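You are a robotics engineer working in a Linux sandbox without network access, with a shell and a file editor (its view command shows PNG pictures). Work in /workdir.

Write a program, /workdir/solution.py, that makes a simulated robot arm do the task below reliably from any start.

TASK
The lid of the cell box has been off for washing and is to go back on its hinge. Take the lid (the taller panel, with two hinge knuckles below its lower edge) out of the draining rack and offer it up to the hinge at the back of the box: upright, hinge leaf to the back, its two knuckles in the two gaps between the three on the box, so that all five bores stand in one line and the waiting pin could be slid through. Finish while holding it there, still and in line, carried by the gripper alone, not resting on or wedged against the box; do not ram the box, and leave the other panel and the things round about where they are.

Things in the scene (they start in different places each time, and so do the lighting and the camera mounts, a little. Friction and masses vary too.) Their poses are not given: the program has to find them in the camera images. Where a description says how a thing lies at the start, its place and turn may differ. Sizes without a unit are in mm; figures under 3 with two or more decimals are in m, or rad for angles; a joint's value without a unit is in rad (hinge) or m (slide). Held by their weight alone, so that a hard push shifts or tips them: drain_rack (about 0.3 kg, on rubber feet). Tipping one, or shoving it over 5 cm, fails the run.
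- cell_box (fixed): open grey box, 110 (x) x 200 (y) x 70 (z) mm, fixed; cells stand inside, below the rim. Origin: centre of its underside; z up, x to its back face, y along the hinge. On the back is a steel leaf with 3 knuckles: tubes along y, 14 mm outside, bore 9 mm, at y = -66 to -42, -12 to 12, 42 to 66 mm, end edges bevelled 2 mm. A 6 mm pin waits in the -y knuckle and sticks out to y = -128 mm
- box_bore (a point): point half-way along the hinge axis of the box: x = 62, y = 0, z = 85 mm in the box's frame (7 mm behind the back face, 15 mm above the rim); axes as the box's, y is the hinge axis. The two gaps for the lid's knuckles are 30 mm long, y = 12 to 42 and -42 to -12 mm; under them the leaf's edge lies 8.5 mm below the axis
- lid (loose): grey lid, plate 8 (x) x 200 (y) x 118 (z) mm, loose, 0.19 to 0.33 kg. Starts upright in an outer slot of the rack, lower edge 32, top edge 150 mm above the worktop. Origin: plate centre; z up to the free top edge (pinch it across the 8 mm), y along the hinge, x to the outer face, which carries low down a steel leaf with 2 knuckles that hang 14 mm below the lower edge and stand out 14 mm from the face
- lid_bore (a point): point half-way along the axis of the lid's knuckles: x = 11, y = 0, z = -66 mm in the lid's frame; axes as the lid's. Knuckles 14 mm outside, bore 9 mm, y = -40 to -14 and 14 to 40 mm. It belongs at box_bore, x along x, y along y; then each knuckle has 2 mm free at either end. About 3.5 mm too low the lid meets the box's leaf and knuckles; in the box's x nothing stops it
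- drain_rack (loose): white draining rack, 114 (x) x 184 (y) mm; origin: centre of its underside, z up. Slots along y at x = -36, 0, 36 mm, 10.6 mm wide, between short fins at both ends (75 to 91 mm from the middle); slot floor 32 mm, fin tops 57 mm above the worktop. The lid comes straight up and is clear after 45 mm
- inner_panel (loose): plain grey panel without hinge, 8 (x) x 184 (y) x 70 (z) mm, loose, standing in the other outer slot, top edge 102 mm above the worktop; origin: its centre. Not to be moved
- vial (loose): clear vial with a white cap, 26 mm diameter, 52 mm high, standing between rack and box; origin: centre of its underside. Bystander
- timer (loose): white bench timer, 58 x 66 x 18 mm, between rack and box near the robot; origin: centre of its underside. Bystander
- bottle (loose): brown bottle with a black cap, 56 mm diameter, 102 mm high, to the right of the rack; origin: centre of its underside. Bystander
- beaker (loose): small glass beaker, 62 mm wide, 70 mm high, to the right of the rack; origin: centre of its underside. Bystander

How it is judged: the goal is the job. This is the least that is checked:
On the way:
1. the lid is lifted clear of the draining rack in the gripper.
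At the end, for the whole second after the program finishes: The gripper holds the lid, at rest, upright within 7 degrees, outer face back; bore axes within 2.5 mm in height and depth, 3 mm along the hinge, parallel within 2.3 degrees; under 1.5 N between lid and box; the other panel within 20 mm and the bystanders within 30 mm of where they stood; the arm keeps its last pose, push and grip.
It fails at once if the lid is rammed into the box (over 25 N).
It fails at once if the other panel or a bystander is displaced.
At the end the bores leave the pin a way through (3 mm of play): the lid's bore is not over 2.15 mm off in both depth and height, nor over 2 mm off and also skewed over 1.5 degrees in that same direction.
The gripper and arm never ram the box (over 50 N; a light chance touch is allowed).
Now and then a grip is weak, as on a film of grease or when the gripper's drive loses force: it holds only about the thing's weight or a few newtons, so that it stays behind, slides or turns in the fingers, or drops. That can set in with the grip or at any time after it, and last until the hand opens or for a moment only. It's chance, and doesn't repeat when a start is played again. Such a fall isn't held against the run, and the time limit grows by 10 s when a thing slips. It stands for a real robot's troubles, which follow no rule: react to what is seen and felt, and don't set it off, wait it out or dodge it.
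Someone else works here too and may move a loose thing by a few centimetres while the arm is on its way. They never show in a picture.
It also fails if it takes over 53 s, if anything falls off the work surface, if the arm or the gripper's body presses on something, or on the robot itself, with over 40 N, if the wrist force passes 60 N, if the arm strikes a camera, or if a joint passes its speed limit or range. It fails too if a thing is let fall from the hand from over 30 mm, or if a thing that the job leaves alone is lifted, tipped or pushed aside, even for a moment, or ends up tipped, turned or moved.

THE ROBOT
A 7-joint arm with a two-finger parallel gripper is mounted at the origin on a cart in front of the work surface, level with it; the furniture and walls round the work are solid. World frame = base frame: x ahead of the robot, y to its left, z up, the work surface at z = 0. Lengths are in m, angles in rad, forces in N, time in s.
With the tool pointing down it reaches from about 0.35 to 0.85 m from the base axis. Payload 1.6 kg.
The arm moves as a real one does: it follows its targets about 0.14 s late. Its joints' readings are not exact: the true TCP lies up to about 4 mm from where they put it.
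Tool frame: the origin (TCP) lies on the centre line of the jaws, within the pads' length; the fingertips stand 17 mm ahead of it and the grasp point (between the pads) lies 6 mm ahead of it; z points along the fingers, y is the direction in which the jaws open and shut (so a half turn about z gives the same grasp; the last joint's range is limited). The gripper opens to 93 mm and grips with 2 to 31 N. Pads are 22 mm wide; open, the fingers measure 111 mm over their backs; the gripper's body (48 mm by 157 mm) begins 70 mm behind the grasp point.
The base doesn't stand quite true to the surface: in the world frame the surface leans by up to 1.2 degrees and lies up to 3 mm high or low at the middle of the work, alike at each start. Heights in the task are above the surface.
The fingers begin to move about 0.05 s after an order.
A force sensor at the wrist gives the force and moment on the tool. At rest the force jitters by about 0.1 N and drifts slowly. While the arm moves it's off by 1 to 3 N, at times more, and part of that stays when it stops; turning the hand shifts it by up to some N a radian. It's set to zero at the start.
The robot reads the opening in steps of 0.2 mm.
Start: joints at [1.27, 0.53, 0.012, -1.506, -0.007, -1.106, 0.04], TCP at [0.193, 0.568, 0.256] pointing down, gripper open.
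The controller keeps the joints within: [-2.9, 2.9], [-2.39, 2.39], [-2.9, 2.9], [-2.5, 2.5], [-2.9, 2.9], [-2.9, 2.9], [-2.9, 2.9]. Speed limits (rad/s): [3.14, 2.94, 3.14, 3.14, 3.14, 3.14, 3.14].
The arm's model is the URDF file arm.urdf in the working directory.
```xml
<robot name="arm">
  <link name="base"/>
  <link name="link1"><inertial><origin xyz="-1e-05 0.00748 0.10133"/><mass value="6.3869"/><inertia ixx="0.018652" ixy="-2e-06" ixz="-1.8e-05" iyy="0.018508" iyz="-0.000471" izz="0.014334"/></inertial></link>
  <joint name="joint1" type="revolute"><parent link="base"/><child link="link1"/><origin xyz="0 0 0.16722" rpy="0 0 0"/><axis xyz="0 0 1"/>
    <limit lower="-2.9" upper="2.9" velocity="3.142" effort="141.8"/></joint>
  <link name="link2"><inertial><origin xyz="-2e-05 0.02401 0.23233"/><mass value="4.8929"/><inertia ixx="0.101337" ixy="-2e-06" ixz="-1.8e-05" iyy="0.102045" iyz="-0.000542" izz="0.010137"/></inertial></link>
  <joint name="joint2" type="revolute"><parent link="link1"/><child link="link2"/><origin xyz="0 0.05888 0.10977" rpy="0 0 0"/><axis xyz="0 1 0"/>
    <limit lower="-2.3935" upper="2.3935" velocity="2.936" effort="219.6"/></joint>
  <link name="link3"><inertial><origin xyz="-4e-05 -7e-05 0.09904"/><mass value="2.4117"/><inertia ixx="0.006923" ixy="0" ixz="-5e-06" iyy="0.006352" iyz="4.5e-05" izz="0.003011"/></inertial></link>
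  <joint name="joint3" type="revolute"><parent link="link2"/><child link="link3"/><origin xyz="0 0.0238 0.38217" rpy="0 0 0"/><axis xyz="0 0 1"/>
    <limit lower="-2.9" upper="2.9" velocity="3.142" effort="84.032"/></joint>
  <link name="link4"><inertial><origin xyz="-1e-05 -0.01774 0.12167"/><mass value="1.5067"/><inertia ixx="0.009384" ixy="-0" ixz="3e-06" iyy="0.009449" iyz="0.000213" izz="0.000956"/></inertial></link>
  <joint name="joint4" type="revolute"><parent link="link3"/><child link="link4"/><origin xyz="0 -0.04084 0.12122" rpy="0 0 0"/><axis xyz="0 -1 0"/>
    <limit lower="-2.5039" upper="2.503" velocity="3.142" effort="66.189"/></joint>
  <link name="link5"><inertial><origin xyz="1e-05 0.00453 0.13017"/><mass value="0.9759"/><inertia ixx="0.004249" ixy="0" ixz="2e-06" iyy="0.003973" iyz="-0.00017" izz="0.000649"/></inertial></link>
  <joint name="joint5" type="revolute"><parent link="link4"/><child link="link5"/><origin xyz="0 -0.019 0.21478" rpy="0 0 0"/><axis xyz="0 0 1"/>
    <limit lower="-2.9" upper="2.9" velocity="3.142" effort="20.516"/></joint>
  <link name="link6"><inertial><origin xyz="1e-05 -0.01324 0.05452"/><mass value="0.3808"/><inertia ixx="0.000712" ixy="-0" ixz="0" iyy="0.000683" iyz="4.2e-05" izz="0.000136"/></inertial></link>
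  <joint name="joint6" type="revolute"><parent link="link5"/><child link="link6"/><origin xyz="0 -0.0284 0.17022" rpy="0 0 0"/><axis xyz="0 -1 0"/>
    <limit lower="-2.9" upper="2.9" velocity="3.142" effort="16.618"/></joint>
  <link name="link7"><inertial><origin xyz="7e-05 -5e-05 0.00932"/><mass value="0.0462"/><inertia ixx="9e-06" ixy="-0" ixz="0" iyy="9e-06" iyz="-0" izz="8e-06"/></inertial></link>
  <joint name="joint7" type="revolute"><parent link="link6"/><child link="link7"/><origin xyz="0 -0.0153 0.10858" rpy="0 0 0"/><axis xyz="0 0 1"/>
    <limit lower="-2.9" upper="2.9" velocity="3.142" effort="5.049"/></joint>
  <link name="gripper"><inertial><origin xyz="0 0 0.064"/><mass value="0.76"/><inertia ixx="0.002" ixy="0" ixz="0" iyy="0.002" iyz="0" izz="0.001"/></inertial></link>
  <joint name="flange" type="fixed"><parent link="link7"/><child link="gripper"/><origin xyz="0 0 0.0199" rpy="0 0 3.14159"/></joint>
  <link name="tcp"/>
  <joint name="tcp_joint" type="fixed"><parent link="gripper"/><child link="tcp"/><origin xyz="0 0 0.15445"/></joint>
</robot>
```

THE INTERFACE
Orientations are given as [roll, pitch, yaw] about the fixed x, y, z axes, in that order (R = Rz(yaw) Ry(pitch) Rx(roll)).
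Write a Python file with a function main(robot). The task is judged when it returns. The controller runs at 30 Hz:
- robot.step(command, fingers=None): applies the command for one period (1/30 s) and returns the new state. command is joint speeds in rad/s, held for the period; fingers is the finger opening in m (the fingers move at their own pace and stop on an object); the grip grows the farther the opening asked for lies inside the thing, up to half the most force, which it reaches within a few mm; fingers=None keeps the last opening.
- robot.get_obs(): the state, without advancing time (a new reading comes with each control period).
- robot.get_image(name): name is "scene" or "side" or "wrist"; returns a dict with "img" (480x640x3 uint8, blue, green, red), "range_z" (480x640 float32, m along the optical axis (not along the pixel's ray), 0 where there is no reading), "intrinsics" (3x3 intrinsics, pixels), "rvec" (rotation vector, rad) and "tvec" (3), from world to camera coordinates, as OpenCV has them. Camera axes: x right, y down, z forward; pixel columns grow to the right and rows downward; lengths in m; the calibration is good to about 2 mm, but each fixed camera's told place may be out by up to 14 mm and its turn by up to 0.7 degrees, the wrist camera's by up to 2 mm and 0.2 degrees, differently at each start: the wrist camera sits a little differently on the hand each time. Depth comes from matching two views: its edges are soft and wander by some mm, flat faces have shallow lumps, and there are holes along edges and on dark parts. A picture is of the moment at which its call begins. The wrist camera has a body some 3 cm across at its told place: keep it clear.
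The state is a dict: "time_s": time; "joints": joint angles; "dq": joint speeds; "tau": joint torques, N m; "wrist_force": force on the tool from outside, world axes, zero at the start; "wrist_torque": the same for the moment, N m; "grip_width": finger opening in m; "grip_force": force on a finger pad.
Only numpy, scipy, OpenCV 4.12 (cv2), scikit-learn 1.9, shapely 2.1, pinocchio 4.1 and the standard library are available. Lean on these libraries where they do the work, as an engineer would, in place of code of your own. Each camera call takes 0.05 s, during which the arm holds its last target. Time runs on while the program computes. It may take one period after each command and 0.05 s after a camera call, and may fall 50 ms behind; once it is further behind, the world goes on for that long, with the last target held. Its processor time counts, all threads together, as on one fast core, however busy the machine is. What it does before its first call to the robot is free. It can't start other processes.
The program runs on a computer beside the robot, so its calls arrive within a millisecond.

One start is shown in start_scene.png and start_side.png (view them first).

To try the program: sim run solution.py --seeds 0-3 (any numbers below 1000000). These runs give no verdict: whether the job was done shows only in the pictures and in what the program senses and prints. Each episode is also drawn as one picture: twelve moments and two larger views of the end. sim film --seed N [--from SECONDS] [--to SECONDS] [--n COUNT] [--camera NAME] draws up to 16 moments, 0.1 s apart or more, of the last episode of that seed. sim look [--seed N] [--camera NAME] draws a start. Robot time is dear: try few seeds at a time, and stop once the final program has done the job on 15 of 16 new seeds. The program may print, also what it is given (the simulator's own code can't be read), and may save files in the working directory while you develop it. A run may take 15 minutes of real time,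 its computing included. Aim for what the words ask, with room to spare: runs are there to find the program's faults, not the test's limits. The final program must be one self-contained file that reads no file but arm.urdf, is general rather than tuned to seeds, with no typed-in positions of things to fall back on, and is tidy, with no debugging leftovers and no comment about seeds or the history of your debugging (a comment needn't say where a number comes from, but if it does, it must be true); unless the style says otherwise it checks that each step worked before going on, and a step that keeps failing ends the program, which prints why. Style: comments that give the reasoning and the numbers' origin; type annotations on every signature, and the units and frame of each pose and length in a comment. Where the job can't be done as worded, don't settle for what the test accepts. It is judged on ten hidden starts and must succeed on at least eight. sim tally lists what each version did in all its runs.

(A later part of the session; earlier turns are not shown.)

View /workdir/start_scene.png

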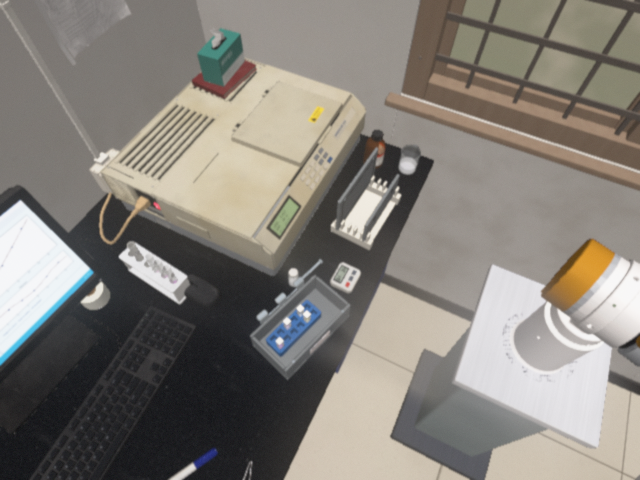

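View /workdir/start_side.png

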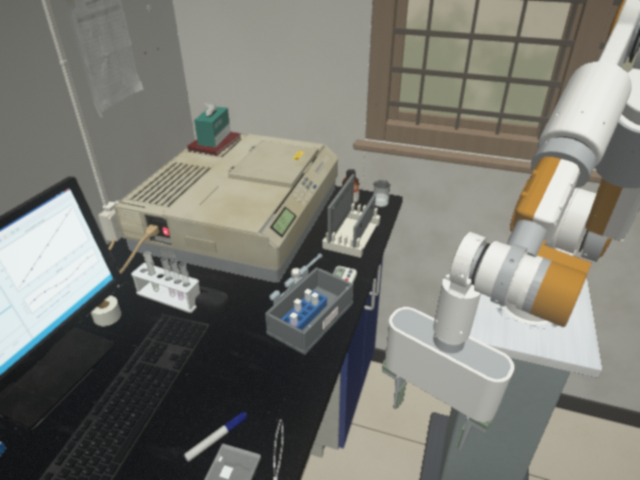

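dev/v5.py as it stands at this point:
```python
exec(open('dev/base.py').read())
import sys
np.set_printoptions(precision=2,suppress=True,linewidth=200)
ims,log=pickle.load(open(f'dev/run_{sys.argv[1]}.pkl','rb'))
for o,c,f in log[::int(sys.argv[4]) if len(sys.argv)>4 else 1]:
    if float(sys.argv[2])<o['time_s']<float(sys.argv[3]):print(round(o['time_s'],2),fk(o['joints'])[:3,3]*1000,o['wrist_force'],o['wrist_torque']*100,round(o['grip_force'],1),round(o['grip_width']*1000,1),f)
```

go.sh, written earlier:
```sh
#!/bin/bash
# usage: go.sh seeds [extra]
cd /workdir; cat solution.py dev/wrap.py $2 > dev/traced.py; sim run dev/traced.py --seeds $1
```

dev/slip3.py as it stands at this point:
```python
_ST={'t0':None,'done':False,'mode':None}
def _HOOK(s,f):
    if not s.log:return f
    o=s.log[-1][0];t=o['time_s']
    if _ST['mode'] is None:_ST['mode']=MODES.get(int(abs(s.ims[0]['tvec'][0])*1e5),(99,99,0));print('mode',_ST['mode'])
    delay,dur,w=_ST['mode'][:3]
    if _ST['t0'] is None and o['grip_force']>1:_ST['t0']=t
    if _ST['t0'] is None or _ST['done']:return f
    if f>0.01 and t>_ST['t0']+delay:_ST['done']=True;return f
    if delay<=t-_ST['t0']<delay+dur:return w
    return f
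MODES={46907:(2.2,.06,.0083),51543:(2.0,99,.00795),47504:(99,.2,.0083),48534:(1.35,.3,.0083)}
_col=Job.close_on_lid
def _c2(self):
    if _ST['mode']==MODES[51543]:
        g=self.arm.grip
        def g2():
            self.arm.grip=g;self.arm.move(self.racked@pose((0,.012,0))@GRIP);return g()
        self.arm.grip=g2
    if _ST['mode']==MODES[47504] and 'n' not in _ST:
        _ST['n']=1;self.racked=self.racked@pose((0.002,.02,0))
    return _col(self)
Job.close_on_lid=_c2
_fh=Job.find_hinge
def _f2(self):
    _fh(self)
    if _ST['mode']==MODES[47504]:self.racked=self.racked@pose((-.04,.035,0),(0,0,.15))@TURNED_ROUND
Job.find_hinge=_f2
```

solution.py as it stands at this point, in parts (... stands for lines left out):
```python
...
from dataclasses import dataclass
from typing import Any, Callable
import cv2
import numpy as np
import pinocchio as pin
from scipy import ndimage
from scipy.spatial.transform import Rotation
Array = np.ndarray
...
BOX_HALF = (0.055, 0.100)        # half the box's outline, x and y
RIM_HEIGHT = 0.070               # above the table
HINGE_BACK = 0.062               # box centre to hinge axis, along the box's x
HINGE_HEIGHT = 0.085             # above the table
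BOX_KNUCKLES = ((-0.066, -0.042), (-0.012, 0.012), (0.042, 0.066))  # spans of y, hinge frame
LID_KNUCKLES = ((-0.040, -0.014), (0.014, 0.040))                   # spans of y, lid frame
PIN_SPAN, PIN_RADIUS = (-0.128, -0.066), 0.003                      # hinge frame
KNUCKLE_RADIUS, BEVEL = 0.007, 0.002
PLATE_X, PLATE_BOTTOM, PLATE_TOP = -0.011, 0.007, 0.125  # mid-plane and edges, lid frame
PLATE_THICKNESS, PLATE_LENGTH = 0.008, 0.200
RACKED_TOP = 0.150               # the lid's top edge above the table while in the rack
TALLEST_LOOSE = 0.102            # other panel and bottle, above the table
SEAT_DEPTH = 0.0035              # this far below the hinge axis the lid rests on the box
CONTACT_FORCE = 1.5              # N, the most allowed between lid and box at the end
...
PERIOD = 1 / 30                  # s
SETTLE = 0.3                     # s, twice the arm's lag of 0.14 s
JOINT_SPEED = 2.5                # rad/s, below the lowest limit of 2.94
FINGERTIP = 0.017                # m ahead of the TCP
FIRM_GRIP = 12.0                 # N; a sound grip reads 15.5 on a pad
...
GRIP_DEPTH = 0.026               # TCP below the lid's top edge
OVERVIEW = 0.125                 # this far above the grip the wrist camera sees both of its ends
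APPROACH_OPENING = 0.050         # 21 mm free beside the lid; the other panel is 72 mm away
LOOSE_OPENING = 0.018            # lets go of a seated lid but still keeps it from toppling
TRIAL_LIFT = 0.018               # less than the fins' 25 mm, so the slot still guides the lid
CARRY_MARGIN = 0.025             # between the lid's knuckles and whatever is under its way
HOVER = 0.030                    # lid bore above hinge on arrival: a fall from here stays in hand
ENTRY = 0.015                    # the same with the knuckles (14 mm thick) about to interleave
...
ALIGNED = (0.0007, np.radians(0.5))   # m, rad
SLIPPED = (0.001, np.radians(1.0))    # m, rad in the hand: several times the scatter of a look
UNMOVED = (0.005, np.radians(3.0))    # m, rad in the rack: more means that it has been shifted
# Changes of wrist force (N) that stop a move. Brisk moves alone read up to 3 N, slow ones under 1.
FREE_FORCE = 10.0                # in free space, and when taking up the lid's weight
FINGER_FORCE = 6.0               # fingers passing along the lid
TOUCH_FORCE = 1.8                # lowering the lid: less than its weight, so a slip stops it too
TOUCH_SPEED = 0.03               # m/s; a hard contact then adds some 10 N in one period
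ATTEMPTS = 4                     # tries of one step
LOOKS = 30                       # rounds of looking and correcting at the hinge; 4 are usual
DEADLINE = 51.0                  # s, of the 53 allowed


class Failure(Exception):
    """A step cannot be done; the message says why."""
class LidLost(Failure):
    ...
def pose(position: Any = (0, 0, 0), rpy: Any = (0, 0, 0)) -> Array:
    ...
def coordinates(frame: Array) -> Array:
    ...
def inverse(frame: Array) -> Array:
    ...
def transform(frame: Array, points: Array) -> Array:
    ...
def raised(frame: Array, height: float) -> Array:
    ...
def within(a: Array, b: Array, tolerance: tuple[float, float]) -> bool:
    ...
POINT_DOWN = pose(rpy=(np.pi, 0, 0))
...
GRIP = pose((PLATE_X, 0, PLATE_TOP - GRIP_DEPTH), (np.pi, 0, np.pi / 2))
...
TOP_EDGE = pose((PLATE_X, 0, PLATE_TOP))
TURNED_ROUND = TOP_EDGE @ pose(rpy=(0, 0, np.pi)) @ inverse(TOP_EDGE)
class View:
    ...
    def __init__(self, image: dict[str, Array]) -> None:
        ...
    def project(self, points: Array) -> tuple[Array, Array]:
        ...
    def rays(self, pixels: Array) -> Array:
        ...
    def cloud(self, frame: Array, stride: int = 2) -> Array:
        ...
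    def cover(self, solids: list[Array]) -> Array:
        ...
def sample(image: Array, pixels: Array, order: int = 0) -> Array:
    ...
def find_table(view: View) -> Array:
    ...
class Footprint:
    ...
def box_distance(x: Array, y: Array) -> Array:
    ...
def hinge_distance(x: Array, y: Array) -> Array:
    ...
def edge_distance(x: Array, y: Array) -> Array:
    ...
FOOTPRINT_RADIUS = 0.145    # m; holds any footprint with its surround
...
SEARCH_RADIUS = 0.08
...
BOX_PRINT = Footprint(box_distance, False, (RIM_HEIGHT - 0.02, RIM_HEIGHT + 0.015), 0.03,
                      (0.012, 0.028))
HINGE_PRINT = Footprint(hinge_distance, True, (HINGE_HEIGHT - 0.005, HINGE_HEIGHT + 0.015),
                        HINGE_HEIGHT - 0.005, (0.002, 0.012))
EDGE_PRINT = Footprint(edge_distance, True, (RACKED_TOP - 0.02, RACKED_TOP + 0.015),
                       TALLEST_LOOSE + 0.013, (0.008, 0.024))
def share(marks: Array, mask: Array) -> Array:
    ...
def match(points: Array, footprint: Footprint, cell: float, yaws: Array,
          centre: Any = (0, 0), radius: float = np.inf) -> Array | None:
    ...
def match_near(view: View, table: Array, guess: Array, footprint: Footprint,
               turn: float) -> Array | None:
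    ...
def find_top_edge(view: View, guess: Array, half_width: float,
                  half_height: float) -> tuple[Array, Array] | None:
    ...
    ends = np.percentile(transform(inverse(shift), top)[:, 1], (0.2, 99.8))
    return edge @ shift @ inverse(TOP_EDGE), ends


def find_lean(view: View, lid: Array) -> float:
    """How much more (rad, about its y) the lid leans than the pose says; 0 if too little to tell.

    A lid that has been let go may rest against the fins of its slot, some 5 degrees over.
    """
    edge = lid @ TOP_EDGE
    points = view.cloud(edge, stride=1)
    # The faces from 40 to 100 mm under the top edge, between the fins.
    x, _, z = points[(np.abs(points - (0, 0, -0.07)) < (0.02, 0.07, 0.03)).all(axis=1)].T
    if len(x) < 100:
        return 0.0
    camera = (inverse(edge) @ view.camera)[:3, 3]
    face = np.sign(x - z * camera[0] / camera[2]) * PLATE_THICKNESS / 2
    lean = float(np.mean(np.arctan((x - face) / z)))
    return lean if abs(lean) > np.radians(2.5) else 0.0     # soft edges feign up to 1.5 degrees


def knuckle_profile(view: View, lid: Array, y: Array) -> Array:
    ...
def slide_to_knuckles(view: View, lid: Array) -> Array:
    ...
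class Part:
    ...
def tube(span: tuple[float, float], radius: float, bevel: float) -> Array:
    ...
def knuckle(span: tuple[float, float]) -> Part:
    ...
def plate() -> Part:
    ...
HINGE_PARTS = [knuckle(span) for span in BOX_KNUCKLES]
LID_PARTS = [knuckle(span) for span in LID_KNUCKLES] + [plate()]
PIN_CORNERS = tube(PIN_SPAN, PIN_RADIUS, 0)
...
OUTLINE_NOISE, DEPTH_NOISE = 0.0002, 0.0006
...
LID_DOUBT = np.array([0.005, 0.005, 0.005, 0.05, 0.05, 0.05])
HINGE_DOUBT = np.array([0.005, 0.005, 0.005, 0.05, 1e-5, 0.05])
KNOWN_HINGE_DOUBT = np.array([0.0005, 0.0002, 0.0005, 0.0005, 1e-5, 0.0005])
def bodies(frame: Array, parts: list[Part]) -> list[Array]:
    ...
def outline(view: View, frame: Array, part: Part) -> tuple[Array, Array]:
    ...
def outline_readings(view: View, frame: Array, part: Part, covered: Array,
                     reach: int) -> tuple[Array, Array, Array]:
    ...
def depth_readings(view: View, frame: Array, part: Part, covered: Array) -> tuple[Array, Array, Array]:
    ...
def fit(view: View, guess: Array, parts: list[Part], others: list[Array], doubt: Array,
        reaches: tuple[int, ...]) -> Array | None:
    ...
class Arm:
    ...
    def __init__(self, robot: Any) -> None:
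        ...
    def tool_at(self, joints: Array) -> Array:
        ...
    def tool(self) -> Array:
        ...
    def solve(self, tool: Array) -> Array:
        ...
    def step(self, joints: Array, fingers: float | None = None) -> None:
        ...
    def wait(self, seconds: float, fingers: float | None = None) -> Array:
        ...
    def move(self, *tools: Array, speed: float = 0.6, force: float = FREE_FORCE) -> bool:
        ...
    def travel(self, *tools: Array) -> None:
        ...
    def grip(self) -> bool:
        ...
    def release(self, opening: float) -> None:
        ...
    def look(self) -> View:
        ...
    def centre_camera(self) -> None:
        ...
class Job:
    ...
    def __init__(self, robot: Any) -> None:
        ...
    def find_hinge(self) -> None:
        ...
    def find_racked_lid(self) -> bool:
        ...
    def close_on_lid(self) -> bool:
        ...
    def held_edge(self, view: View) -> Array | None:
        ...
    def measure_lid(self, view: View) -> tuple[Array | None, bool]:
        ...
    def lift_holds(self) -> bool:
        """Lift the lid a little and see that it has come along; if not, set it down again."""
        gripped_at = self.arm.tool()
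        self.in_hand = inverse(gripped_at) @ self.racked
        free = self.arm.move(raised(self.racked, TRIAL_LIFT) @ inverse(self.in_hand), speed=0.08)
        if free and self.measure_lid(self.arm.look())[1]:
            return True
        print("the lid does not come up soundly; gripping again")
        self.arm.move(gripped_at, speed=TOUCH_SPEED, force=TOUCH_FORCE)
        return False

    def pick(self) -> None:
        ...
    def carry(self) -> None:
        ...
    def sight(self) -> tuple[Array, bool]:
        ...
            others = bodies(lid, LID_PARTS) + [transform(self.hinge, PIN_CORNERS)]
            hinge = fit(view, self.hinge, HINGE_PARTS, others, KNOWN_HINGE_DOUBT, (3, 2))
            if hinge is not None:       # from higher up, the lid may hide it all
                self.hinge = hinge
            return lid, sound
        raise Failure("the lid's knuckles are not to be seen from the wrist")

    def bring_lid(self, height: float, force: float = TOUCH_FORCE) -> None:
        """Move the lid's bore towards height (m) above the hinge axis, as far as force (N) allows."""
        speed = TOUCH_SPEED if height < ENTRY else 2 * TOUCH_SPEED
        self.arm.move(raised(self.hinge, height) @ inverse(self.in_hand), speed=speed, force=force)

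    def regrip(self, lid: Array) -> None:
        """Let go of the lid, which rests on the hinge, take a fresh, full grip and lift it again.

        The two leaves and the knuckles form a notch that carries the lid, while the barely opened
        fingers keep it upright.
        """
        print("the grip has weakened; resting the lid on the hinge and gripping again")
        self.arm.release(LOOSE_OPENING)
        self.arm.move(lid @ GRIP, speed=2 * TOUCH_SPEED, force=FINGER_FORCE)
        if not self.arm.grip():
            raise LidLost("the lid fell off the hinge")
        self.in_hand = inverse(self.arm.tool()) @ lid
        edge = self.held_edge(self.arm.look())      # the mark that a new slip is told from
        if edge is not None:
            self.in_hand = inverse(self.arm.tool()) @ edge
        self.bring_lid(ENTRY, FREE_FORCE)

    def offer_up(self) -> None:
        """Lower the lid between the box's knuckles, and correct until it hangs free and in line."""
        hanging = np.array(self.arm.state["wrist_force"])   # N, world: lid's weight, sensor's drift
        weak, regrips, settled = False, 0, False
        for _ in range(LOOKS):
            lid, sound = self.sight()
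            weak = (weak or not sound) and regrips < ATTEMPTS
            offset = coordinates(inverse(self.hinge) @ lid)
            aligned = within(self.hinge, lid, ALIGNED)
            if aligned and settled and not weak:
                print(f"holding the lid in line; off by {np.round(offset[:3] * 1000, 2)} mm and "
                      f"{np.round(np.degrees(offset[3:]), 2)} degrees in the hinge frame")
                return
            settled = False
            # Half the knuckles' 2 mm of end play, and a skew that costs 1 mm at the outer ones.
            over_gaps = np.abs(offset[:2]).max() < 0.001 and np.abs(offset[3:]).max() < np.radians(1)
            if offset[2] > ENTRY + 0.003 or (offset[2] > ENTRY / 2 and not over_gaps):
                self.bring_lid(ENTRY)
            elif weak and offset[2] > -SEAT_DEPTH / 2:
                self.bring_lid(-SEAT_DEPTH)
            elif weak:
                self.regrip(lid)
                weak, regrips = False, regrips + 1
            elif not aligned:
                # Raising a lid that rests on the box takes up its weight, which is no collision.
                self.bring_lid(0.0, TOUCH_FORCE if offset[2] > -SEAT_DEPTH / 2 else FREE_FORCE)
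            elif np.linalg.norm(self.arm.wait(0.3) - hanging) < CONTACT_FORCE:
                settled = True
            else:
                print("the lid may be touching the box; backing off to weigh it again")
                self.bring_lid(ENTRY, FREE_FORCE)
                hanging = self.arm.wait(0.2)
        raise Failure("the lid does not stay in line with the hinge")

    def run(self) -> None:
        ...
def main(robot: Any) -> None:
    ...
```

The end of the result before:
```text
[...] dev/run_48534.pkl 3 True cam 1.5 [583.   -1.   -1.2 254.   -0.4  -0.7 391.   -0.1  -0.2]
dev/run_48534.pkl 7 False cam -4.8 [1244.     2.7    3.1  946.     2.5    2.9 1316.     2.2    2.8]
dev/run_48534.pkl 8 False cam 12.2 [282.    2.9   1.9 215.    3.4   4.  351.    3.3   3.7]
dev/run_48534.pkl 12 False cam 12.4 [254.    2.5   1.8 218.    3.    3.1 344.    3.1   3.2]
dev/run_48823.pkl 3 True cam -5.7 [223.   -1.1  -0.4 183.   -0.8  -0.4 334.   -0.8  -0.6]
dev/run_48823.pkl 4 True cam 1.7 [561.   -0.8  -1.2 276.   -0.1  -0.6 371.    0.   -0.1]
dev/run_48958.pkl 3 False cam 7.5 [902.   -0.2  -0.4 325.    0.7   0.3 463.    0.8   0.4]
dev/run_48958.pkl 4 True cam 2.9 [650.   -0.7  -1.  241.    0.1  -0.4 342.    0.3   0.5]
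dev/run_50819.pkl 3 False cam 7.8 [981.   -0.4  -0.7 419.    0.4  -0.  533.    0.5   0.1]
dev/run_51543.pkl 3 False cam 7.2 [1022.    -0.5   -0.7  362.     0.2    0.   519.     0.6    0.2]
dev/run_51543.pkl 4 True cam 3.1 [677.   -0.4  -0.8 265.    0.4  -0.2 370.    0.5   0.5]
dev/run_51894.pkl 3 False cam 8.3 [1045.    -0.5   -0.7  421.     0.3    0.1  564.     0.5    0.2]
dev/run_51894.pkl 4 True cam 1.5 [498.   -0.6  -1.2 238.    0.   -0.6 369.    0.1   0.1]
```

```bash
cd /workdir; python3 - <<'E'
s=open('solution.py').read()
def rep(a,b):
    global s
    assert s.count(a)==1,(a,s.count(a));s=s.replace(a,b)
def between(a,b,new):
    global s
    i=s.index(a);j=s.index(b,i);s=s[:i]+new+s[j:]
rep('''    # The faces from 40 to 100 mm under the top edge, between the fins.
    x, _, z = points[(np.abs(points - (0, 0, -0.07)) < (0.02, 0.07, 0.03)).all(axis=1)].T''',
'''    # The faces from 30 to 70 mm under the top edge, which is above the leaf.
    x, _, z = points[(np.abs(points - (0, 0, -0.05)) < (0.02, 0.07, 0.02)).all(axis=1)].T''')
rep("np.radians(2.5) else 0.0     # soft edges feign up to 1.5 degrees","np.radians(1.8) else 0.0     # soft edges feign up to 1 degree")
rep("some 5 degrees over","some 4 degrees over")
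between('    def bring_lid','    def regrip','''    def bring_lid(self, height: float, force: float = TOUCH_FORCE, swing: float = 0.0) -> None:
        """Move the lid's bore towards height (m) above the hinge axis, as far as force (N) allows.

        swing (rad, about the hinge's x) is the tilt that the lid is to keep.
        """
        lid = self.hinge @ pose((0, 0, height), (swing, 0, 0))
        speed = TOUCH_SPEED if height < ENTRY else 2 * TOUCH_SPEED
        self.arm.move(lid @ inverse(self.in_hand), speed=speed, force=force)

''')
rep('''            # Half the knuckles' 2 mm of end play, and a skew that costs 1 mm at the outer ones.
            over_gaps = np.abs(offset[:2]).max() < 0.001 and np.abs(offset[3:]).max() < np.radians(1)
            if offset[2] > ENTRY + 0.003 or (offset[2] > ENTRY / 2 and not over_gaps):
                self.bring_lid(ENTRY)
''','''            # In a weak grip the lid swings to hang plumb however the hand is turned. It is lowered
            # as it hangs, and the box's knuckles set it straight.
            swing = float(np.clip(offset[3], -MAX_SWING, MAX_SWING)) if weak else 0.0
            over_gaps = within(self.hinge @ pose((0, 0, offset[2]), (swing, 0, 0)), lid, ENTERING)
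            if offset[2] > ENTRY + 0.003 or (offset[2] > ENTRY / 2 and not over_gaps):
                self.bring_lid(ENTRY, swing=swing)
''')
rep('''SLIPPED = ''','''ENTERING = (0.0015, np.radians(1.0))  # m, rad: inside the 2 mm of end play, with the bevels to spare
MAX_SWING = np.radians(6.0)           # rad; tilts a 14 mm knuckle by 1.5 of those 2 mm
SLIPPED = ''')
open('solution.py','w').write(s)
s=open('dev/slip3.py').read()
rep("MODES={46907:(2.2,.06,.0083),51543:(2.0,99,.00795),47504:(99,.2,.0083),48534:(1.35,.3,.0083)}","MODES={51543:(2.0,99,.00795),47504:(99,.2,.0083),46907:(2.2,.11,.0083)}")
rep(".012",".003")
open('dev/slip3.py','w').write(s)
E
dev/go.sh 0-1 dev/slip3.py | cut -c1-190
```

```text
seed 0: ran (22.19 s, 0.92 s of it while the program computed)
  peaks (forces smoothed over 0.04 s; joint_speed as a share of its limit): {'wrist_N': 21.52, 'joint_speed': 0.46}
  printed:
    mode (2.2, 0.11, 0.0083)
    2.23 find_hinge [581.26 351.73  88.06   0.16   1.02 -16.1 ] shift -0.19 F[-0.38  0.37 -0.28] g0.0
    4.78 find_racked_lid False [556.71 -88.9   27.55   0.27   0.85   8.2 ] F[-0.87 -0.05  0.02] g0.0
    5.53 find_racked_lid True [556.97 -88.47  27.51   0.28   0.85   8.2 ] F[-0.73 -0.15 -0.21] g0.0
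    8.42 close_on_lid True [556.7  -88.72  27.68   0.18   0.85   8.17] F[-0.61  0.12  0.63] g15.5
    the lid does not come up soundly; gripping again
    10.10 lift_holds False F[-2.48 -0.98  3.27] g15.5
    12.07 find_racked_lid True [558.31 -88.67  27.53   0.21   0.85   8.26] F[-0.38 -0.2  -0.06] g0.0
    14.94 close_on_lid True [557.89 -88.72  27.65   0.22   0.85   8.23] F[-1.37 -0.28  2.19] g15.5
    15.68 lift_holds True F[-0.86 -0.1  -2.62] g15.5
    18.43 carry None F[-0.23  0.12 -2.37] g15.5
    18.43 sight off [ 0.62 -0.42 30.91 -0.11 -0.1   0.01] sound True hand [-0.54 -0.9  -0.77 -0.14  0.26  0.08] hinge [581.17 351.75  87.94   0.16   1.02 -16.09] F[-0.23  0.12 -2.37] g15.5
    19.24 sight off [-0.19  0.26 14.72  0.14 -0.03  0.09] sound True hand [-0.53 -0.94 -0.81  0.01  0.24  0.14] hinge [581.14 351.68  88.17   0.17   1.02 -16.09] F[-0.28  0.31 -2.67] g15.5
    20.49 sight off [ 0.44 -0.01  0.67 -0.01 -0.   -0.05] sound True hand [-0.54 -0.93 -0.86 -0.03  0.29  0.12] hinge [581.14 351.61  88.09   0.18   1.02 -16.09] F[-0.27  0.04 -2.9 ] g15.5
    20.84 sight off [ 0.23  0.19  0.66 -0.1   0.01 -0.  ] sound True hand [-0.54 -0.87 -0.76 -0.11  0.3   0.14] hinge [581.11 351.58  88.15   0.17   1.02 -16.09] F[ 0.09 -0.05 -2.71] g15.5
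    holding the lid in line; off by [0.23 0.19 0.66] mm and [-0.1   0.01 -0.  ] degrees in the hinge frame
    tag 46907
seed 1: ran (20.24 s, 0.69 s of it while the program computed)
  peaks (forces smoothed over 0.04 s; joint_speed as a share of its limit): {'wrist_N': 4.44, 'joint_speed': 0.55}
  printed:
    mode (2.0, 99, 0.00795)
    2.17 find_hinge [605.35 375.73  87.85   0.56   0.65  15.98] shift 1.83 F[0.51 0.86 0.01] g0.0
    4.88 find_racked_lid False [ 485.82 -138.43   28.64    0.1     0.75    5.48] F[0.48 0.6  0.14] g0.0
    5.66 find_racked_lid True [ 485.72 -137.98   28.73    0.12    0.75    5.44] F[0.21 0.4  0.  ] g0.0
    9.11 close_on_lid True [ 484.97 -138.04   28.71    0.12    0.75    5.41] F[ 0.05 -0.23  0.51] g15.5
    9.81 lift_holds True F[ 0.33  0.21 -2.72] g15.5
    12.76 carry None F[ 0.18  0.75 -2.57] g1.8
    12.76 sight off [-0.15 -0.39 30.66 -0.1   0.05  0.02] sound False hand [-0.31 -3.97 -0.35 -0.16  0.2   0.12] hinge [605.27 375.87  87.92   0.56   0.65  15.97] F[ 0.18  0.75 -2.57] g1.8
    13.54 sight off [ 0.16 -0.31 15.03 -0.04 -0.    0.01] sound False hand [-0.32 -4.   -0.29 -0.1   0.2   0.14] hinge [605.21 375.82  87.95   0.55   0.65  15.95] F[ 0.44  0.62 -2.75] g1.8
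    15.03 sight off [ 0.35  0.2  -2.88  0.18 -0.14  0.02] sound False hand [-0.33 -3.78 -0.36  0.07  0.12  0.15] hinge [605.16 375.75  87.97   0.55   0.65  15.95] F[ 0.45  0.39 -2.86] g1.8
    the grip has weakened; resting the lid on the hinge and gripping again
    17.26 regrip None F[ 0.24  0.4  -3.04] g15.5
    17.26 sight off [-0.15 -0.14 16.01 -0.11  0.09  0.09] sound True hand [-0.38 -0.32 -1.44 -0.27  0.21  0.1 ] hinge [605.21 375.8   87.88   0.56   0.65  15.95] F[ 0.24  0.4  -3.04] g15.5
    18.54 sight off [ 0.27  0.42  0.52  0.16 -0.13  0.05] sound True hand [-0.39 -0.21 -1.51 -0.12  0.14  0.13] hinge [605.17 375.71  87.95   0.55   0.65  15.96] F[ 0.44  0.52 -2.69] g15.5
    18.89 sight off [ 0.27  0.18  0.34  0.32 -0.12  0.03] sound True hand [-0.38 -0.2  -1.58  0.04  0.14  0.14] hinge [605.17 375.69  88.     0.55   0.65  15.97] F[ 0.44  0.38 -2.91] g15.5
    holding the lid in line; off by [0.27 0.18 0.34] mm and [ 0.32 -0.12  0.03] degrees in the hinge frame
    tag 51543
seed 0 drawn, picture: /workdir/pics/film_35_0.png
seed 1 drawn, picture: /workdir/pics/film_35_1.png
2 run
```

```bash
cd /workdir; python3 dev/v5.py 46907 8.3 10.6 1
```

```text
8.32 [547.87 -90.45 127.69] [-0.66  0.19  0.72] [-1.46  1.47  0.24] 15.5 8.0 0.0
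8.35 [547.87 -90.45 127.69] [-0.8  -0.04  0.92] [ 0.31  1.15 -0.22] 15.5 8.0 0.0
8.38 [547.87 -90.45 127.69] [-0.78  0.23  0.62] [ 0.23  1.69 -0.38] 15.5 8.0 0.0
8.42 [547.87 -90.45 127.69] [-0.61  0.12  0.63] [-0.59  0.88 -0.51] 15.5 8.0 0.0
8.45 [547.87 -90.45 127.69] [-0.61  0.2   0.87] [-0.31  2.16  0.38] 15.5 8.0 0.0
8.48 [547.85 -90.45 127.68] [-0.76 -0.03  0.89] [-2.31  6.41 -1.71] 8.2 8.0 0.0
8.52 [547.83 -90.45 127.67] [-0.9  -0.02  0.47] [-1.84  3.65 -0.97] 6.4 8.0 0.0
8.55 [547.83 -90.45 127.67] [-0.94 -0.    0.48] [-2.05  3.64 -1.48] 6.0 8.0 0.0
8.58 [547.75 -90.45 127.69] [-0.17 -0.12 -0.54] [-5.84 -9.55 -1.31] 5.9 8.0 0.0
8.62 [547.49 -90.39 127.88] [ 0.27 -0.37 -0.87] [  1.61 -21.84  -1.06] 5.9 8.0 0.0
8.65 [546.96 -90.34 128.48] [-0.07 -0.71 -1.42] [  0.59 -17.33  -0.14] 5.9 8.0 0.0
8.68 [546.53 -90.3  129.68] [-0.38 -0.17 -1.46] [  1.05 -14.43   0.21] 5.9 8.0 0.0
8.72 [546.49 -90.3  131.54] [ 0.03  0.02 -0.46] [  2.63 -19.74  -0.07] 5.9 8.0 0.0
8.75 [546.73 -90.36 133.96] [ 0.21  0.24 -0.79] [  0.9  -10.24  -0.99] 5.9 8.0 0.0
8.78 [546.92 -90.41 136.69] [-0.18  0.11 -0.73] [-2.13 11.5  -0.95] 5.9 8.0 0.0
8.82 [547.11 -90.46 139.44] [-1.66  0.21 -1.15] [-2.77 21.93 -0.19] 5.9 8.0 0.0
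8.85 [547.46 -90.49 141.89] [-0.91  0.49 -3.63] [ 3.11 -5.37  0.24] 15.5 8.0 0.0
8.88 [547.95 -90.58 143.94] [-0.67 -0.18 -2.52] [-2.91 -0.94  0.37] 15.5 8.0 0.0
8.92 [548.26 -90.62 145.43] [-0.89  0.04 -1.99] [ 0.74 -1.23  0.16] 15.5 8.0 0.0
8.95 [548.41 -90.65 146.33] [-1.33 -0.16 -2.46] [-0.48  0.85 -0.82] 15.5 8.0 0.0
8.98 [548.42 -90.66 146.7 ] [-0.91 -0.25 -2.22] [-1.7   0.51  0.26] 15.5 8.0 0.0
9.02 [548.33 -90.64 146.72] [-0.78  0.02 -2.73] [-0.27  0.89 -0.17] 15.5 8.0 0.0
9.05 [548.2  -90.63 146.65] [-0.99 -0.32 -2.86] [-1.43  1.75 -0.03] 15.5 8.0 0.0
9.08 [548.11 -90.61 146.52] [-1.18 -0.15 -2.75] [-1.49  2.82  0.3 ] 15.5 8.0 0.0
9.12 [548.04 -90.59 146.36] [-0.96 -0.25 -2.95] [-1.05  2.16 -0.36] 15.5 8.0 0.0
9.15 [547.98 -90.56 146.21] [-0.76 -0.1  -2.84] [-0.66  1.88 -0.16] 15.5 8.0 0.0
9.23 [547.96 -90.54 145.98] [-0.92 -0.   -2.89] [-0.74  1.96  0.29] 15.5 8.0 0.0
9.27 [548.01 -90.53 145.95] [-0.57  0.01 -2.73] [-1.19  1.86 -0.63] 15.5 8.0 0.0
9.3 [548.06 -90.54 145.96] [-0.78 -0.11 -2.81] [-0.9   1.13  0.31] 15.5 8.0 0.0
9.33 [548.1  -90.54 145.98] [-0.75  0.08 -2.82] [-1.18  0.95  0.2 ] 15.5 8.0 0.0
9.37 [548.13 -90.54 145.98] [-0.57 -0.09 -2.86] [-0.98  0.91  0.21] 15.5 8.0 0.0
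9.4 [548.13 -90.54 145.97] [-0.64 -0.08 -2.74] [-1.56  1.98  0.17] 15.5 8.0 0.0
9.43 [548.12 -90.53 145.92] [-0.66 -0.12 -2.69] [-0.94  1.33  0.37] 15.5 8.0 0.0
9.47 [548.1  -90.53 145.82] [-0.81 -0.17 -2.66] [-0.42  2.31  0.4 ] 15.5 8.0 0.0
9.5 [548.18 -90.54 145.67] [-1.09 -0.01 -2.83] [-0.2   2.28 -0.15] 15.5 8.0 0.0
9.53 [548.39 -90.56 145.45] [-0.56 -0.09 -2.99] [-1.16  1.44 -0.35] 15.5 8.0 0.0
9.57 [548.63 -90.58 145.15] [-0.68 -0.08 -2.57] [-0.62  1.63  0.31] 15.5 8.0 0.0
9.6 [548.87 -90.61 144.77] [-0.45 -0.2  -2.25] [-1.57  1.59  0.03] 15.5 8.0 0.0
9.63 [548.99 -90.63 144.26] [-0.73 -0.16 -2.44] [-4.37 10.69 -3.45] 15.5 8.0 0.0
9.67 [548.94 -90.62 143.59] [-1.21 -0.35 -2.31] [-2.69  8.64 -1.97] 15.5 8.0 0.0
9.7 [548.88 -90.6  142.78] [-0.84 -0.08 -2.62] [-2.41  4.6  -0.72] 15.5 8.0 0.0
9.73 [548.81 -90.58 141.88] [-0.73  0.03 -2.84] [-0.59  0.5   0.44] 15.5 8.0 0.0
9.77 [548.7  -90.56 140.92] [-1.    0.19 -2.58] [-0.43  1.51  0.34] 15.5 8.0 0.0
9.8 [548.93 -90.58 140.53] [-2.63  2.32 24.27] [40.67 50.9  -1.95] 15.5 8.0 0.0
9.83 [549.38 -90.56 140.5 ] [-3.3   3.58 22.86] [65.85 78.75 -2.9 ] 15.5 8.0 0.0
9.87 [549.64 -90.54 140.49] [-3.95  3.47 21.91] [62.76 95.98 -3.06] 15.6 8.0 0.0
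9.9 [549.62 -90.52 140.54] [-3.98  2.52 16.49] [41.3  93.01 -3.16] 15.6 8.0 0.0
9.93 [549.45 -90.51 140.66] [-3.89  1.33  6.64] [20.38 81.55 -2.73] 15.6 8.0 0.0
9.97 [549.27 -90.52 140.71] [-3.46 -0.24  2.22] [-2.54 65.21 -4.26] 15.5 8.0 0.0
10.0 [549.19 -90.52 140.71] [-2.6  -0.68  3.29] [-11.22  55.85  -4.12] 15.5 8.0 0.0
10.03 [549.17 -90.52 140.71] [-2.41 -0.69  3.13] [-12.94  52.78  -3.17] 15.5 8.0 0.0
10.07 [549.15 -90.52 140.71] [-2.45 -0.98  3.32] [-14.39  51.24  -3.21] 15.5 8.0 0.0
10.1 [549.15 -90.52 140.71] [-2.48 -0.98  3.27] [-14.03  50.21  -3.47] 15.5 8.0 0.0
10.13 [549.15 -90.52 140.71] [-2.27 -1.03  3.15] [-13.57  49.6   -4.41] 15.5 8.0 0.05
10.17 [549.26 -90.48 140.69] [-1.07  0.47  0.41] [ 0.93  2.27 -0.11] 0.0 9.0 0.05
10.2 [549.36 -90.52 140.7 ] [-0.6  -0.38  0.24] [-3.31  0.37  0.51] 0.0 14.4 0.05
10.23 [549.36 -90.49 140.68] [-0.78  0.05 -0.01] [-0.51  1.15 -0.02] 0.0 22.2 0.05
10.27 [549.36 -90.49 140.69] [-0.79  0.13 -0.08] [-1.12  1.5   0.05] 0.0 31.0 0.05
10.3 [549.36 -90.5  140.69] [-0.74 -0.3   0.2 ] [-1.62  1.45  0.44] 0.0 39.9 0.05
10.33 [549.36 -90.5  140.69] [-0.69  0.01 -0.1 ] [-1.17  1.83  0.43] 0.0 44.9 0.05
10.37 [549.36 -90.49 140.69] [-0.96 -0.06  0.11] [-1.68  1.82  0.29] 0.0 47.6 0.05
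10.4 [549.36 -90.5  140.71] [-0.83 -0.06  0.03] [-0.81  1.73 -0.03] 0.0 48.8 0.05
10.43 [549.37 -90.5  140.74] [-0.67 -0.21 -0.05] [-0.65  0.82  0.29] 0.0 49.5 0.05
10.47 [549.38 -90.5  140.79] [-0.55  0.13  0.19] [-0.83  1.61  0.52] 0.0 49.8 0.05
10.5 [549.39 -90.5  140.84] [-0.68  0.04  0.21] [-0.79  1.63  0.46] 0.0 49.9 0.05
10.53 [549.41 -90.5  140.89] [-0.64  0.01 -0.01] [-0.7   1.71 -0.06] 0.0 49.9 0.05
10.57 [549.4  -90.5  140.92] [-0.88 -0.21 -0.01] [-0.48  1.41  0.45] 0.0 49.9 0.05
```

```bash
cd /workdir; python3 - <<'E'
s=open('solution.py').read()
def rep(a,b):
    global s
    assert s.count(a)==1,(a,s.count(a));s=s.replace(a,b)
rep('''TOUCH_SPEED = 0.03               # m/s; a hard contact then adds some 10 N in one period
''','''# Peak speeds (m/s). A firmly held lid that meets something hard was measured to peak at 1 N per
# mm/s before any guard can act, and 25 N counts as ramming the box.
TOUCH_SPEED = 0.015              # wherever the lid may touch down
NEAR_SPEED = 0.06                # close to things, but measured to be clear of them
''')
rep("speed = TOUCH_SPEED if height < ENTRY else 2 * TOUCH_SPEED","speed = TOUCH_SPEED if height < ENTRY else NEAR_SPEED")
rep("speed=2 * TOUCH_SPEED, force=FINGER_FORCE","speed=NEAR_SPEED, force=FINGER_FORCE")
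rep('''        gripped_at = self.arm.tool()
        self.in_hand = inverse(gripped_at) @ self.racked
        free = self.arm.move(raised(self.racked, TRIAL_LIFT) @ inverse(self.in_hand), speed=0.08)
        if free and self.measure_lid(self.arm.look())[1]:
            return True
''','''        self.in_hand = inverse(self.arm.tool()) @ self.racked
        free = self.arm.move(raised(self.racked, TRIAL_LIFT) @ inverse(self.in_hand), speed=NEAR_SPEED)
        _, sound = self.measure_lid(self.arm.look())
        if free and sound:
            return True
''')
rep("self.arm.move(gripped_at, speed=TOUCH_SPEED, force=TOUCH_FORCE)","self.arm.move(self.racked @ inverse(self.in_hand), speed=TOUCH_SPEED, force=TOUCH_FORCE)")
open('solution.py','w').write(s)
E
awk 'length>104{print FILENAME": "FNR": "length}' solution.py; sed -n 1,75p solution.py; sed -n '/^class Job/,$p' solution.py
```

```text
solution.py: 284: 105
solution.py: 569: 106
solution.py: 645: 109
"""Take the lid out of the draining rack and hold it in line with the hinge of the cell box.

The scene camera only says roughly where to look. Everything exact comes from the wrist camera:
with the lid pinched at its top edge, the camera looks down the lid's outer face and has the lid's
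and the box's knuckles in one picture, so errors of camera mount and joint readings drop out of
their difference.

Units are m, rad, N and s throughout. A pose is a 4x4 matrix, in the world frame unless noted.
Frames:
  table  z along the normal of the work surface, z = 0 on it, x and y about as the world's
  hinge  the task's box_bore: origin mid-way along the box's bores, x back, y along them, z up
  lid    the task's lid_bore: the same for the lid, so the job is done when lid = hinge
  tool   origin at the TCP, z along the fingers, y across the jaws, wrist camera on the +x side
"""
from dataclasses import dataclass
from typing import Any, Callable

import cv2
import numpy as np
import pinocchio as pin
from scipy import ndimage
from scipy.spatial.transform import Rotation

Array = np.ndarray

# Sizes from the task text (m).
BOX_HALF = (0.055, 0.100)        # half the box's outline, x and y
RIM_HEIGHT = 0.070               # above the table
HINGE_BACK = 0.062               # box centre to hinge axis, along the box's x
HINGE_HEIGHT = 0.085             # above the table
BOX_KNUCKLES = ((-0.066, -0.042), (-0.012, 0.012), (0.042, 0.066))  # spans of y, hinge frame
LID_KNUCKLES = ((-0.040, -0.014), (0.014, 0.040))                   # spans of y, lid frame
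PIN_SPAN, PIN_RADIUS = (-0.128, -0.066), 0.003                      # hinge frame
KNUCKLE_RADIUS, BEVEL = 0.007, 0.002
PLATE_X, PLATE_BOTTOM, PLATE_TOP = -0.011, 0.007, 0.125  # mid-plane and edges, lid frame
PLATE_THICKNESS, PLATE_LENGTH = 0.008, 0.200
RACKED_TOP = 0.150               # the lid's top edge above the table while in the rack
TALLEST_LOOSE = 0.102            # other panel and bottle, above the table
SEAT_DEPTH = 0.0035              # this far below the hinge axis the lid rests on the box
CONTACT_FORCE = 1.5              # N, the most allowed between lid and box at the end

# The robot.
PERIOD = 1 / 30                  # s
SETTLE = 0.3                     # s, twice the arm's lag of 0.14 s
JOINT_SPEED = 2.5                # rad/s, below the lowest limit of 2.94
FINGERTIP = 0.017                # m ahead of the TCP
FIRM_GRIP = 12.0                 # N; a sound grip reads 15.5 on a pad

# How the job is done (m, unless noted).
# The pads reach 28 mm behind the TCP (seen in the wrist depth picture). Using nearly all of them
# leaves a slipping lid 43 mm to slide before it is lost.
GRIP_DEPTH = 0.026               # TCP below the lid's top edge
OVERVIEW = 0.125                 # this far above the grip the wrist camera sees both of its ends
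APPROACH_OPENING = 0.050         # 21 mm free beside the lid; the other panel is 72 mm away
LOOSE_OPENING = 0.018            # lets go of a seated lid but still keeps it from toppling
TRIAL_LIFT = 0.018               # less than the fins' 25 mm, so the slot still guides the lid
CARRY_MARGIN = 0.025             # between the lid's knuckles and whatever is under its way
HOVER = 0.030                    # lid bore above hinge on arrival: a fall from here stays in hand
ENTRY = 0.015                    # the same with the knuckles (14 mm thick) about to interleave
# Joint friction stops the arm some 0.5 mm from its target; the task allows 2 mm and 1.5 degrees.
ALIGNED = (0.0007, np.radians(0.5))   # m, rad
ENTERING = (0.0015, np.radians(1.0))  # m, rad: inside the 2 mm of end play, with the bevels to spare
MAX_SWING = np.radians(6.0)           # rad; tilts a 14 mm knuckle by 1.5 of those 2 mm
SLIPPED = (0.001, np.radians(1.0))    # m, rad in the hand: several times the scatter of a look
UNMOVED = (0.005, np.radians(3.0))    # m, rad in the rack: more means that it has been shifted
# Changes of wrist force (N) that stop a move. Brisk moves alone read up to 3 N, slow ones under 1.
FREE_FORCE = 10.0                # in free space, and when taking up the lid's weight
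FINGER_FORCE = 6.0               # fingers passing along the lid
TOUCH_FORCE = 1.8                # lowering the lid: less than its weight, so a slip stops it too
# Peak speeds (m/s). A firmly held lid that meets something hard was measured to peak at 1 N per
# mm/s before any guard can act, and 25 N counts as ramming the box.
TOUCH_SPEED = 0.015              # wherever the lid may touch down
NEAR_SPEED = 0.06                # close to things, but measured to be clear of them
ATTEMPTS = 4                     # tries of one step
LOOKS = 30                       # rounds of looking and correcting at the hinge; 4 are usual
class Job:
    """The steps of the task, and what has been learnt about the scene so far."""

    def __init__(self, robot: Any) -> None:
        """Survey the bench with the scene camera, which may be out by some 25 mm."""
        self.arm = Arm(robot)
        view = View(robot.get_image("scene"))
        self.table = find_table(view)
        points = view.cloud(self.table, stride=1)
        reach = np.linalg.norm(points[:, :2], axis=1)
        # The bench ahead of the robot, as far as the tool reaches; the parked arm is not on it.
        points = points[(points[:, 0] > 0.33) & (reach < 0.9) & (points[:, 2] > 0.02) & (points[:, 2] < 0.3)]
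        yaws = np.radians(np.arange(-90, 90, 4))
        box, edge = match(points, BOX_PRINT, 0.004, yaws), match(points, EDGE_PRINT, 0.004, yaws)
        if box is None or edge is None:
            raise Failure(f"the scene camera does not show the {'box' if box is None else 'lid'}")
        self.box = self.table @ box                     # to within a half turn
        self.hinge = self.box @ pose((HINGE_BACK, 0, HINGE_HEIGHT))
        self.racked = self.table @ raised(edge, RACKED_TOP) @ inverse(TOP_EDGE)     # lid pose
        self.lean = 0.0                                 # rad, of the lid in the rack, about its y
        self.in_hand = inverse(GRIP)                    # the lid in the tool frame
        beside_lid = edge_distance(*transform(inverse(edge), points)[:, :2].T) > 0.015
        self.obstacles = points[beside_lid & (points[:, 2] > TALLEST_LOOSE)]        # table frame

    def find_hinge(self) -> None:
        """Measure the hinge from where the hand will hold the lid, so arm errors are the same."""
        self.arm.centre_camera()
        for turn in (0, 0, np.pi, np.pi):               # the back is first taken to be the far side
            guess = self.box @ pose(rpy=(0, 0, turn)) @ pose((HINGE_BACK, 0, HINGE_HEIGHT))
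            self.arm.travel(raised(guess, HOVER) @ GRIP)
            view = self.arm.look()
            self.table = find_table(view)
            found = match_near(view, self.table, guess, HINGE_PRINT, np.radians(8))
            if found is None:
                continue
            guess = raised(found, HINGE_HEIGHT)
            hinge = fit(view, guess, HINGE_PARTS, [transform(guess, PIN_CORNERS)], HINGE_DOUBT,
                        (8, 6, 4, 3, 2))
            if hinge is not None:
                self.hinge = hinge
                return
        raise Failure("the hinge is not to be seen on the box")

    def find_racked_lid(self) -> bool:
        """Look at the whole lid; True once it has been seen edge-on, with its knuckles outward."""
        self.arm.travel(raised(self.racked, OVERVIEW) @ GRIP)
        view = self.arm.look()
        found = match_near(view, self.table, self.racked @ TOP_EDGE, EDGE_PRINT, np.radians(20))
        if found is None:
            return False
        guess = found @ pose((0, 0, RACKED_TOP), (0, self.lean, 0)) @ inverse(TOP_EDGE)
        # Up to 25 mm too high: a lid that has fallen back may have caught on a fin.
        seen = find_top_edge(view, guess, 0.010, 0.025)
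        if seen is None:
            return False
        lid, ends = seen
        lean = find_lean(view, lid)
        self.lean += lean
        self.racked = lid @ TOP_EDGE @ pose((0, ends.mean(), 0), (0, lean, 0)) @ inverse(TOP_EDGE)
        # An end may be out of the picture, and from aside the plate hides one of its faces.
        aside = (inverse(self.racked @ TOP_EDGE) @ view.camera)[0, 3]
        if abs(np.ptp(ends) - PLATE_LENGTH) > 0.008 or abs(aside) > 0.007:
            return False
        y = np.concatenate([np.linspace(low + 0.003, high - 0.003, 20) for low, high in LID_KNUCKLES])
        ahead, behind = (np.mean(knuckle_profile(view, lid, y) > 0)
                         for lid in (self.racked, self.racked @ TURNED_ROUND))
        if behind > ahead + 0.4:
            self.racked, self.lean = self.racked @ TURNED_ROUND, -self.lean
        return bool(ahead > behind + 0.4)

    def close_on_lid(self) -> bool:
        """Come down over the lid and grip it, unless it has been moved meanwhile."""
        self.arm.wait(PERIOD, APPROACH_OPENING)
        # First to 12 mm between fingertips and top edge, then astride it.
        for height in (GRIP_DEPTH + FINGERTIP + 0.012, 0.0):
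            if not self.arm.move(raised(self.racked, height) @ GRIP, speed=0.15, force=FINGER_FORCE):
                return False
            view = self.arm.look()
            seen = find_top_edge(view, self.racked, 0.010, 0.012)
            # The lid's ends are out of view from here, so its knuckles tell a shift along it.
            if seen is None or not within(self.racked, slide_to_knuckles(view, seen[0]), UNMOVED):
                return False
            self.racked = seen[0]
        return self.arm.grip()

    def held_edge(self, view: View) -> Array | None:
        """Lid pose by its top edge between the pads, however far it has slid or turned there."""
        guess = self.arm.tool() @ self.in_hand
        seen = find_top_edge(view, guess, 0.003, 0.06)      # 3 mm keeps the pads out
        return None if seen is None else seen[0]

    def measure_lid(self, view: View) -> tuple[Array | None, bool]:
        """The held lid's exact pose, if it can be fitted, and whether the grip is seen to be sound.

        It is sound if it has its force and the top edge has not sunk or tipped since the last look.
        """
        guess = self.held_edge(view)
        if guess is None:
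            return None, False
        shift = coordinates(inverse(self.arm.tool() @ self.in_hand @ TOP_EDGE) @ guess @ TOP_EDGE)
        sound = bool(abs(shift[2]) < SLIPPED[0] and abs(shift[3]) < SLIPPED[1]
                     and self.arm.state["grip_force"] > FIRM_GRIP)
        # Once the knuckles are interleaved, depth cannot tell the lid's from the box's.
        if np.linalg.norm((guess - self.hinge)[:3, 3]) > ENTRY / 2:
            guess = slide_to_knuckles(view, guess)
        lid = fit(view, guess, LID_PARTS, bodies(self.hinge, HINGE_PARTS), LID_DOUBT, (6, 4, 3, 2))
        if lid is not None:
            self.in_hand = inverse(self.arm.tool()) @ lid
        return lid, sound

    def lift_holds(self) -> bool:
        """Lift the lid a little and see that it has come along; if not, set it down again."""
        self.in_hand = inverse(self.arm.tool()) @ self.racked
        free = self.arm.move(raised(self.racked, TRIAL_LIFT) @ inverse(self.in_hand), speed=NEAR_SPEED)
        _, sound = self.measure_lid(self.arm.look())
        if free and sound:
            return True
        print("the lid does not come up soundly; gripping again")
        self.arm.move(self.racked @ inverse(self.in_hand), speed=TOUCH_SPEED, force=TOUCH_FORCE)
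        return False

    def pick(self) -> None:
        """End with the lid firmly in the hand, just off the floor of its slot."""
        for _ in range(ATTEMPTS):
            # Straight up first, clear of a lid between the fingers and of the things on the way.
            tool = self.arm.tool()
            tool[2, 3] = max(tool[2, 3], (self.racked @ GRIP)[2, 3] + OVERVIEW)
            self.arm.travel(tool)
            if not any(self.find_racked_lid() for _ in range(2 * ATTEMPTS)):
                raise Failure("the lid is not to be seen standing in the rack")
            if self.close_on_lid() and self.lift_holds():
                return
            self.arm.release(APPROACH_OPENING)
        raise Failure("the lid could not be gripped firmly")

    def carry(self) -> None:
        """Up, across above everything under the lid's way, and down to HOVER over the hinge."""
        start, end = (coordinates(inverse(self.table) @ lid) for lid in (self.racked, self.hinge))
        floor = TALLEST_LOOSE       # loose things may have been moved under the way
        for mark in np.linspace(start, end, 25):
            local = transform(inverse(pose((*mark[:2], 0), (0, 0, mark[5])) @ TOP_EDGE), self.obstacles)
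            # 14 mm of knuckle and 25 mm of scene camera error beside the plate.
            under = edge_distance(local[:, 0], local[:, 1]) < 0.039
            floor = self.obstacles[under, 2].max(initial=floor)
        height = floor + CARRY_MARGIN + KNUCKLE_RADIUS
        lids = (raised(self.racked, height - start[2]), raised(self.hinge, height - end[2]),
                raised(self.hinge, HOVER))
        tools = [lid @ inverse(self.in_hand) for lid in lids]
        # Only a lid that has slid a long way can touch the hinge; offer_up then finds it there.
        if not self.arm.move(*tools) and np.linalg.norm((self.arm.tool() - tools[-1])[:2, 3]) > 0.01:
            raise Failure("the lid met something on its way to the box")

    def sight(self) -> tuple[Array, bool]:
        """Measure lid and hinge in one picture: the lid's pose, and whether the grip is sound."""
        for _ in range(ATTEMPTS):
            view = self.arm.look()
            lid, sound = self.measure_lid(view)
            if lid is None:
                self.arm.wait(0.1)
                continue
            others = bodies(lid, LID_PARTS) + [transform(self.hinge, PIN_CORNERS)]
            hinge = fit(view, self.hinge, HINGE_PARTS, others, KNOWN_HINGE_DOUBT, (3, 2))
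            if hinge is not None:       # from higher up, the lid may hide it all
                self.hinge = hinge
            return lid, sound
        raise Failure("the lid's knuckles are not to be seen from the wrist")

    def bring_lid(self, height: float, force: float = TOUCH_FORCE, swing: float = 0.0) -> None:
        """Move the lid's bore towards height (m) above the hinge axis, as far as force (N) allows.

        swing (rad, about the hinge's x) is the tilt that the lid is to keep.
        """
        lid = self.hinge @ pose((0, 0, height), (swing, 0, 0))
        speed = TOUCH_SPEED if height < ENTRY else NEAR_SPEED
        self.arm.move(lid @ inverse(self.in_hand), speed=speed, force=force)

    def regrip(self, lid: Array) -> None:
        """Let go of the lid, which rests on the hinge, take a fresh, full grip and lift it again.

        The two leaves and the knuckles form a notch that carries the lid, while the barely opened
        fingers keep it upright.
        """
        print("the grip has weakened; resting the lid on the hinge and gripping again")
        self.arm.release(LOOSE_OPENING)
        self.arm.move(lid @ GRIP, speed=NEAR_SPEED, force=FINGER_FORCE)
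        if not self.arm.grip():
            raise LidLost("the lid fell off the hinge")
        self.in_hand = inverse(self.arm.tool()) @ lid
        edge = self.held_edge(self.arm.look())      # the mark that a new slip is told from
        if edge is not None:
            self.in_hand = inverse(self.arm.tool()) @ edge
        self.bring_lid(ENTRY, FREE_FORCE)

    def offer_up(self) -> None:
        """Lower the lid between the box's knuckles, and correct until it hangs free and in line."""
        hanging = np.array(self.arm.state["wrist_force"])   # N, world: lid's weight, sensor's drift
        weak, regrips, settled = False, 0, False
        for _ in range(LOOKS):
            lid, sound = self.sight()
            weak = (weak or not sound) and regrips < ATTEMPTS
            offset = coordinates(inverse(self.hinge) @ lid)
            aligned = within(self.hinge, lid, ALIGNED)
            if aligned and settled and not weak:
                print(f"holding the lid in line; off by {np.round(offset[:3] * 1000, 2)} mm and "
                      f"{np.round(np.degrees(offset[3:]), 2)} degrees in the hinge frame")
                return
            settled = False
            # In a weak grip the lid swings to hang plumb however the hand is turned. It is lowered
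            # as it hangs, and the box's knuckles set it straight.
            swing = float(np.clip(offset[3], -MAX_SWING, MAX_SWING)) if weak else 0.0
            over_gaps = within(self.hinge @ pose((0, 0, offset[2]), (swing, 0, 0)), lid, ENTERING)
            if offset[2] > ENTRY + 0.003 or (offset[2] > ENTRY / 2 and not over_gaps):
                self.bring_lid(ENTRY, swing=swing)
            elif weak and offset[2] > -SEAT_DEPTH / 2:
                self.bring_lid(-SEAT_DEPTH)
            elif weak:
                self.regrip(lid)
                weak, regrips = False, regrips + 1
            elif not aligned:
                # Raising a lid that rests on the box takes up its weight, which is no collision.
                self.bring_lid(0.0, TOUCH_FORCE if offset[2] > -SEAT_DEPTH / 2 else FREE_FORCE)
            elif np.linalg.norm(self.arm.wait(0.3) - hanging) < CONTACT_FORCE:
                settled = True
            else:
                print("the lid may be touching the box; backing off to weigh it again")
                self.bring_lid(ENTRY, FREE_FORCE)
                hanging = self.arm.wait(0.2)
        raise Failure("the lid does not stay in line with the hinge")

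    def run(self) -> None:
        """The whole task. A lid that is lost is looked for in the rack, where it may have stayed."""
        self.find_hinge()
        for _ in range(ATTEMPTS):
            try:
                self.pick()
                self.carry()
                self.offer_up()
                return
            except LidLost as loss:
                print(f"{loss}; looking for it in the rack")
                self.arm.release(APPROACH_OPENING)
        raise Failure("the lid keeps being lost")


def main(robot: Any) -> None:
    """Do the task, or say why it could not be done."""
    try:
        Job(robot).run()
    except Failure as failure:
        print(f"stopped: {failure}")
```

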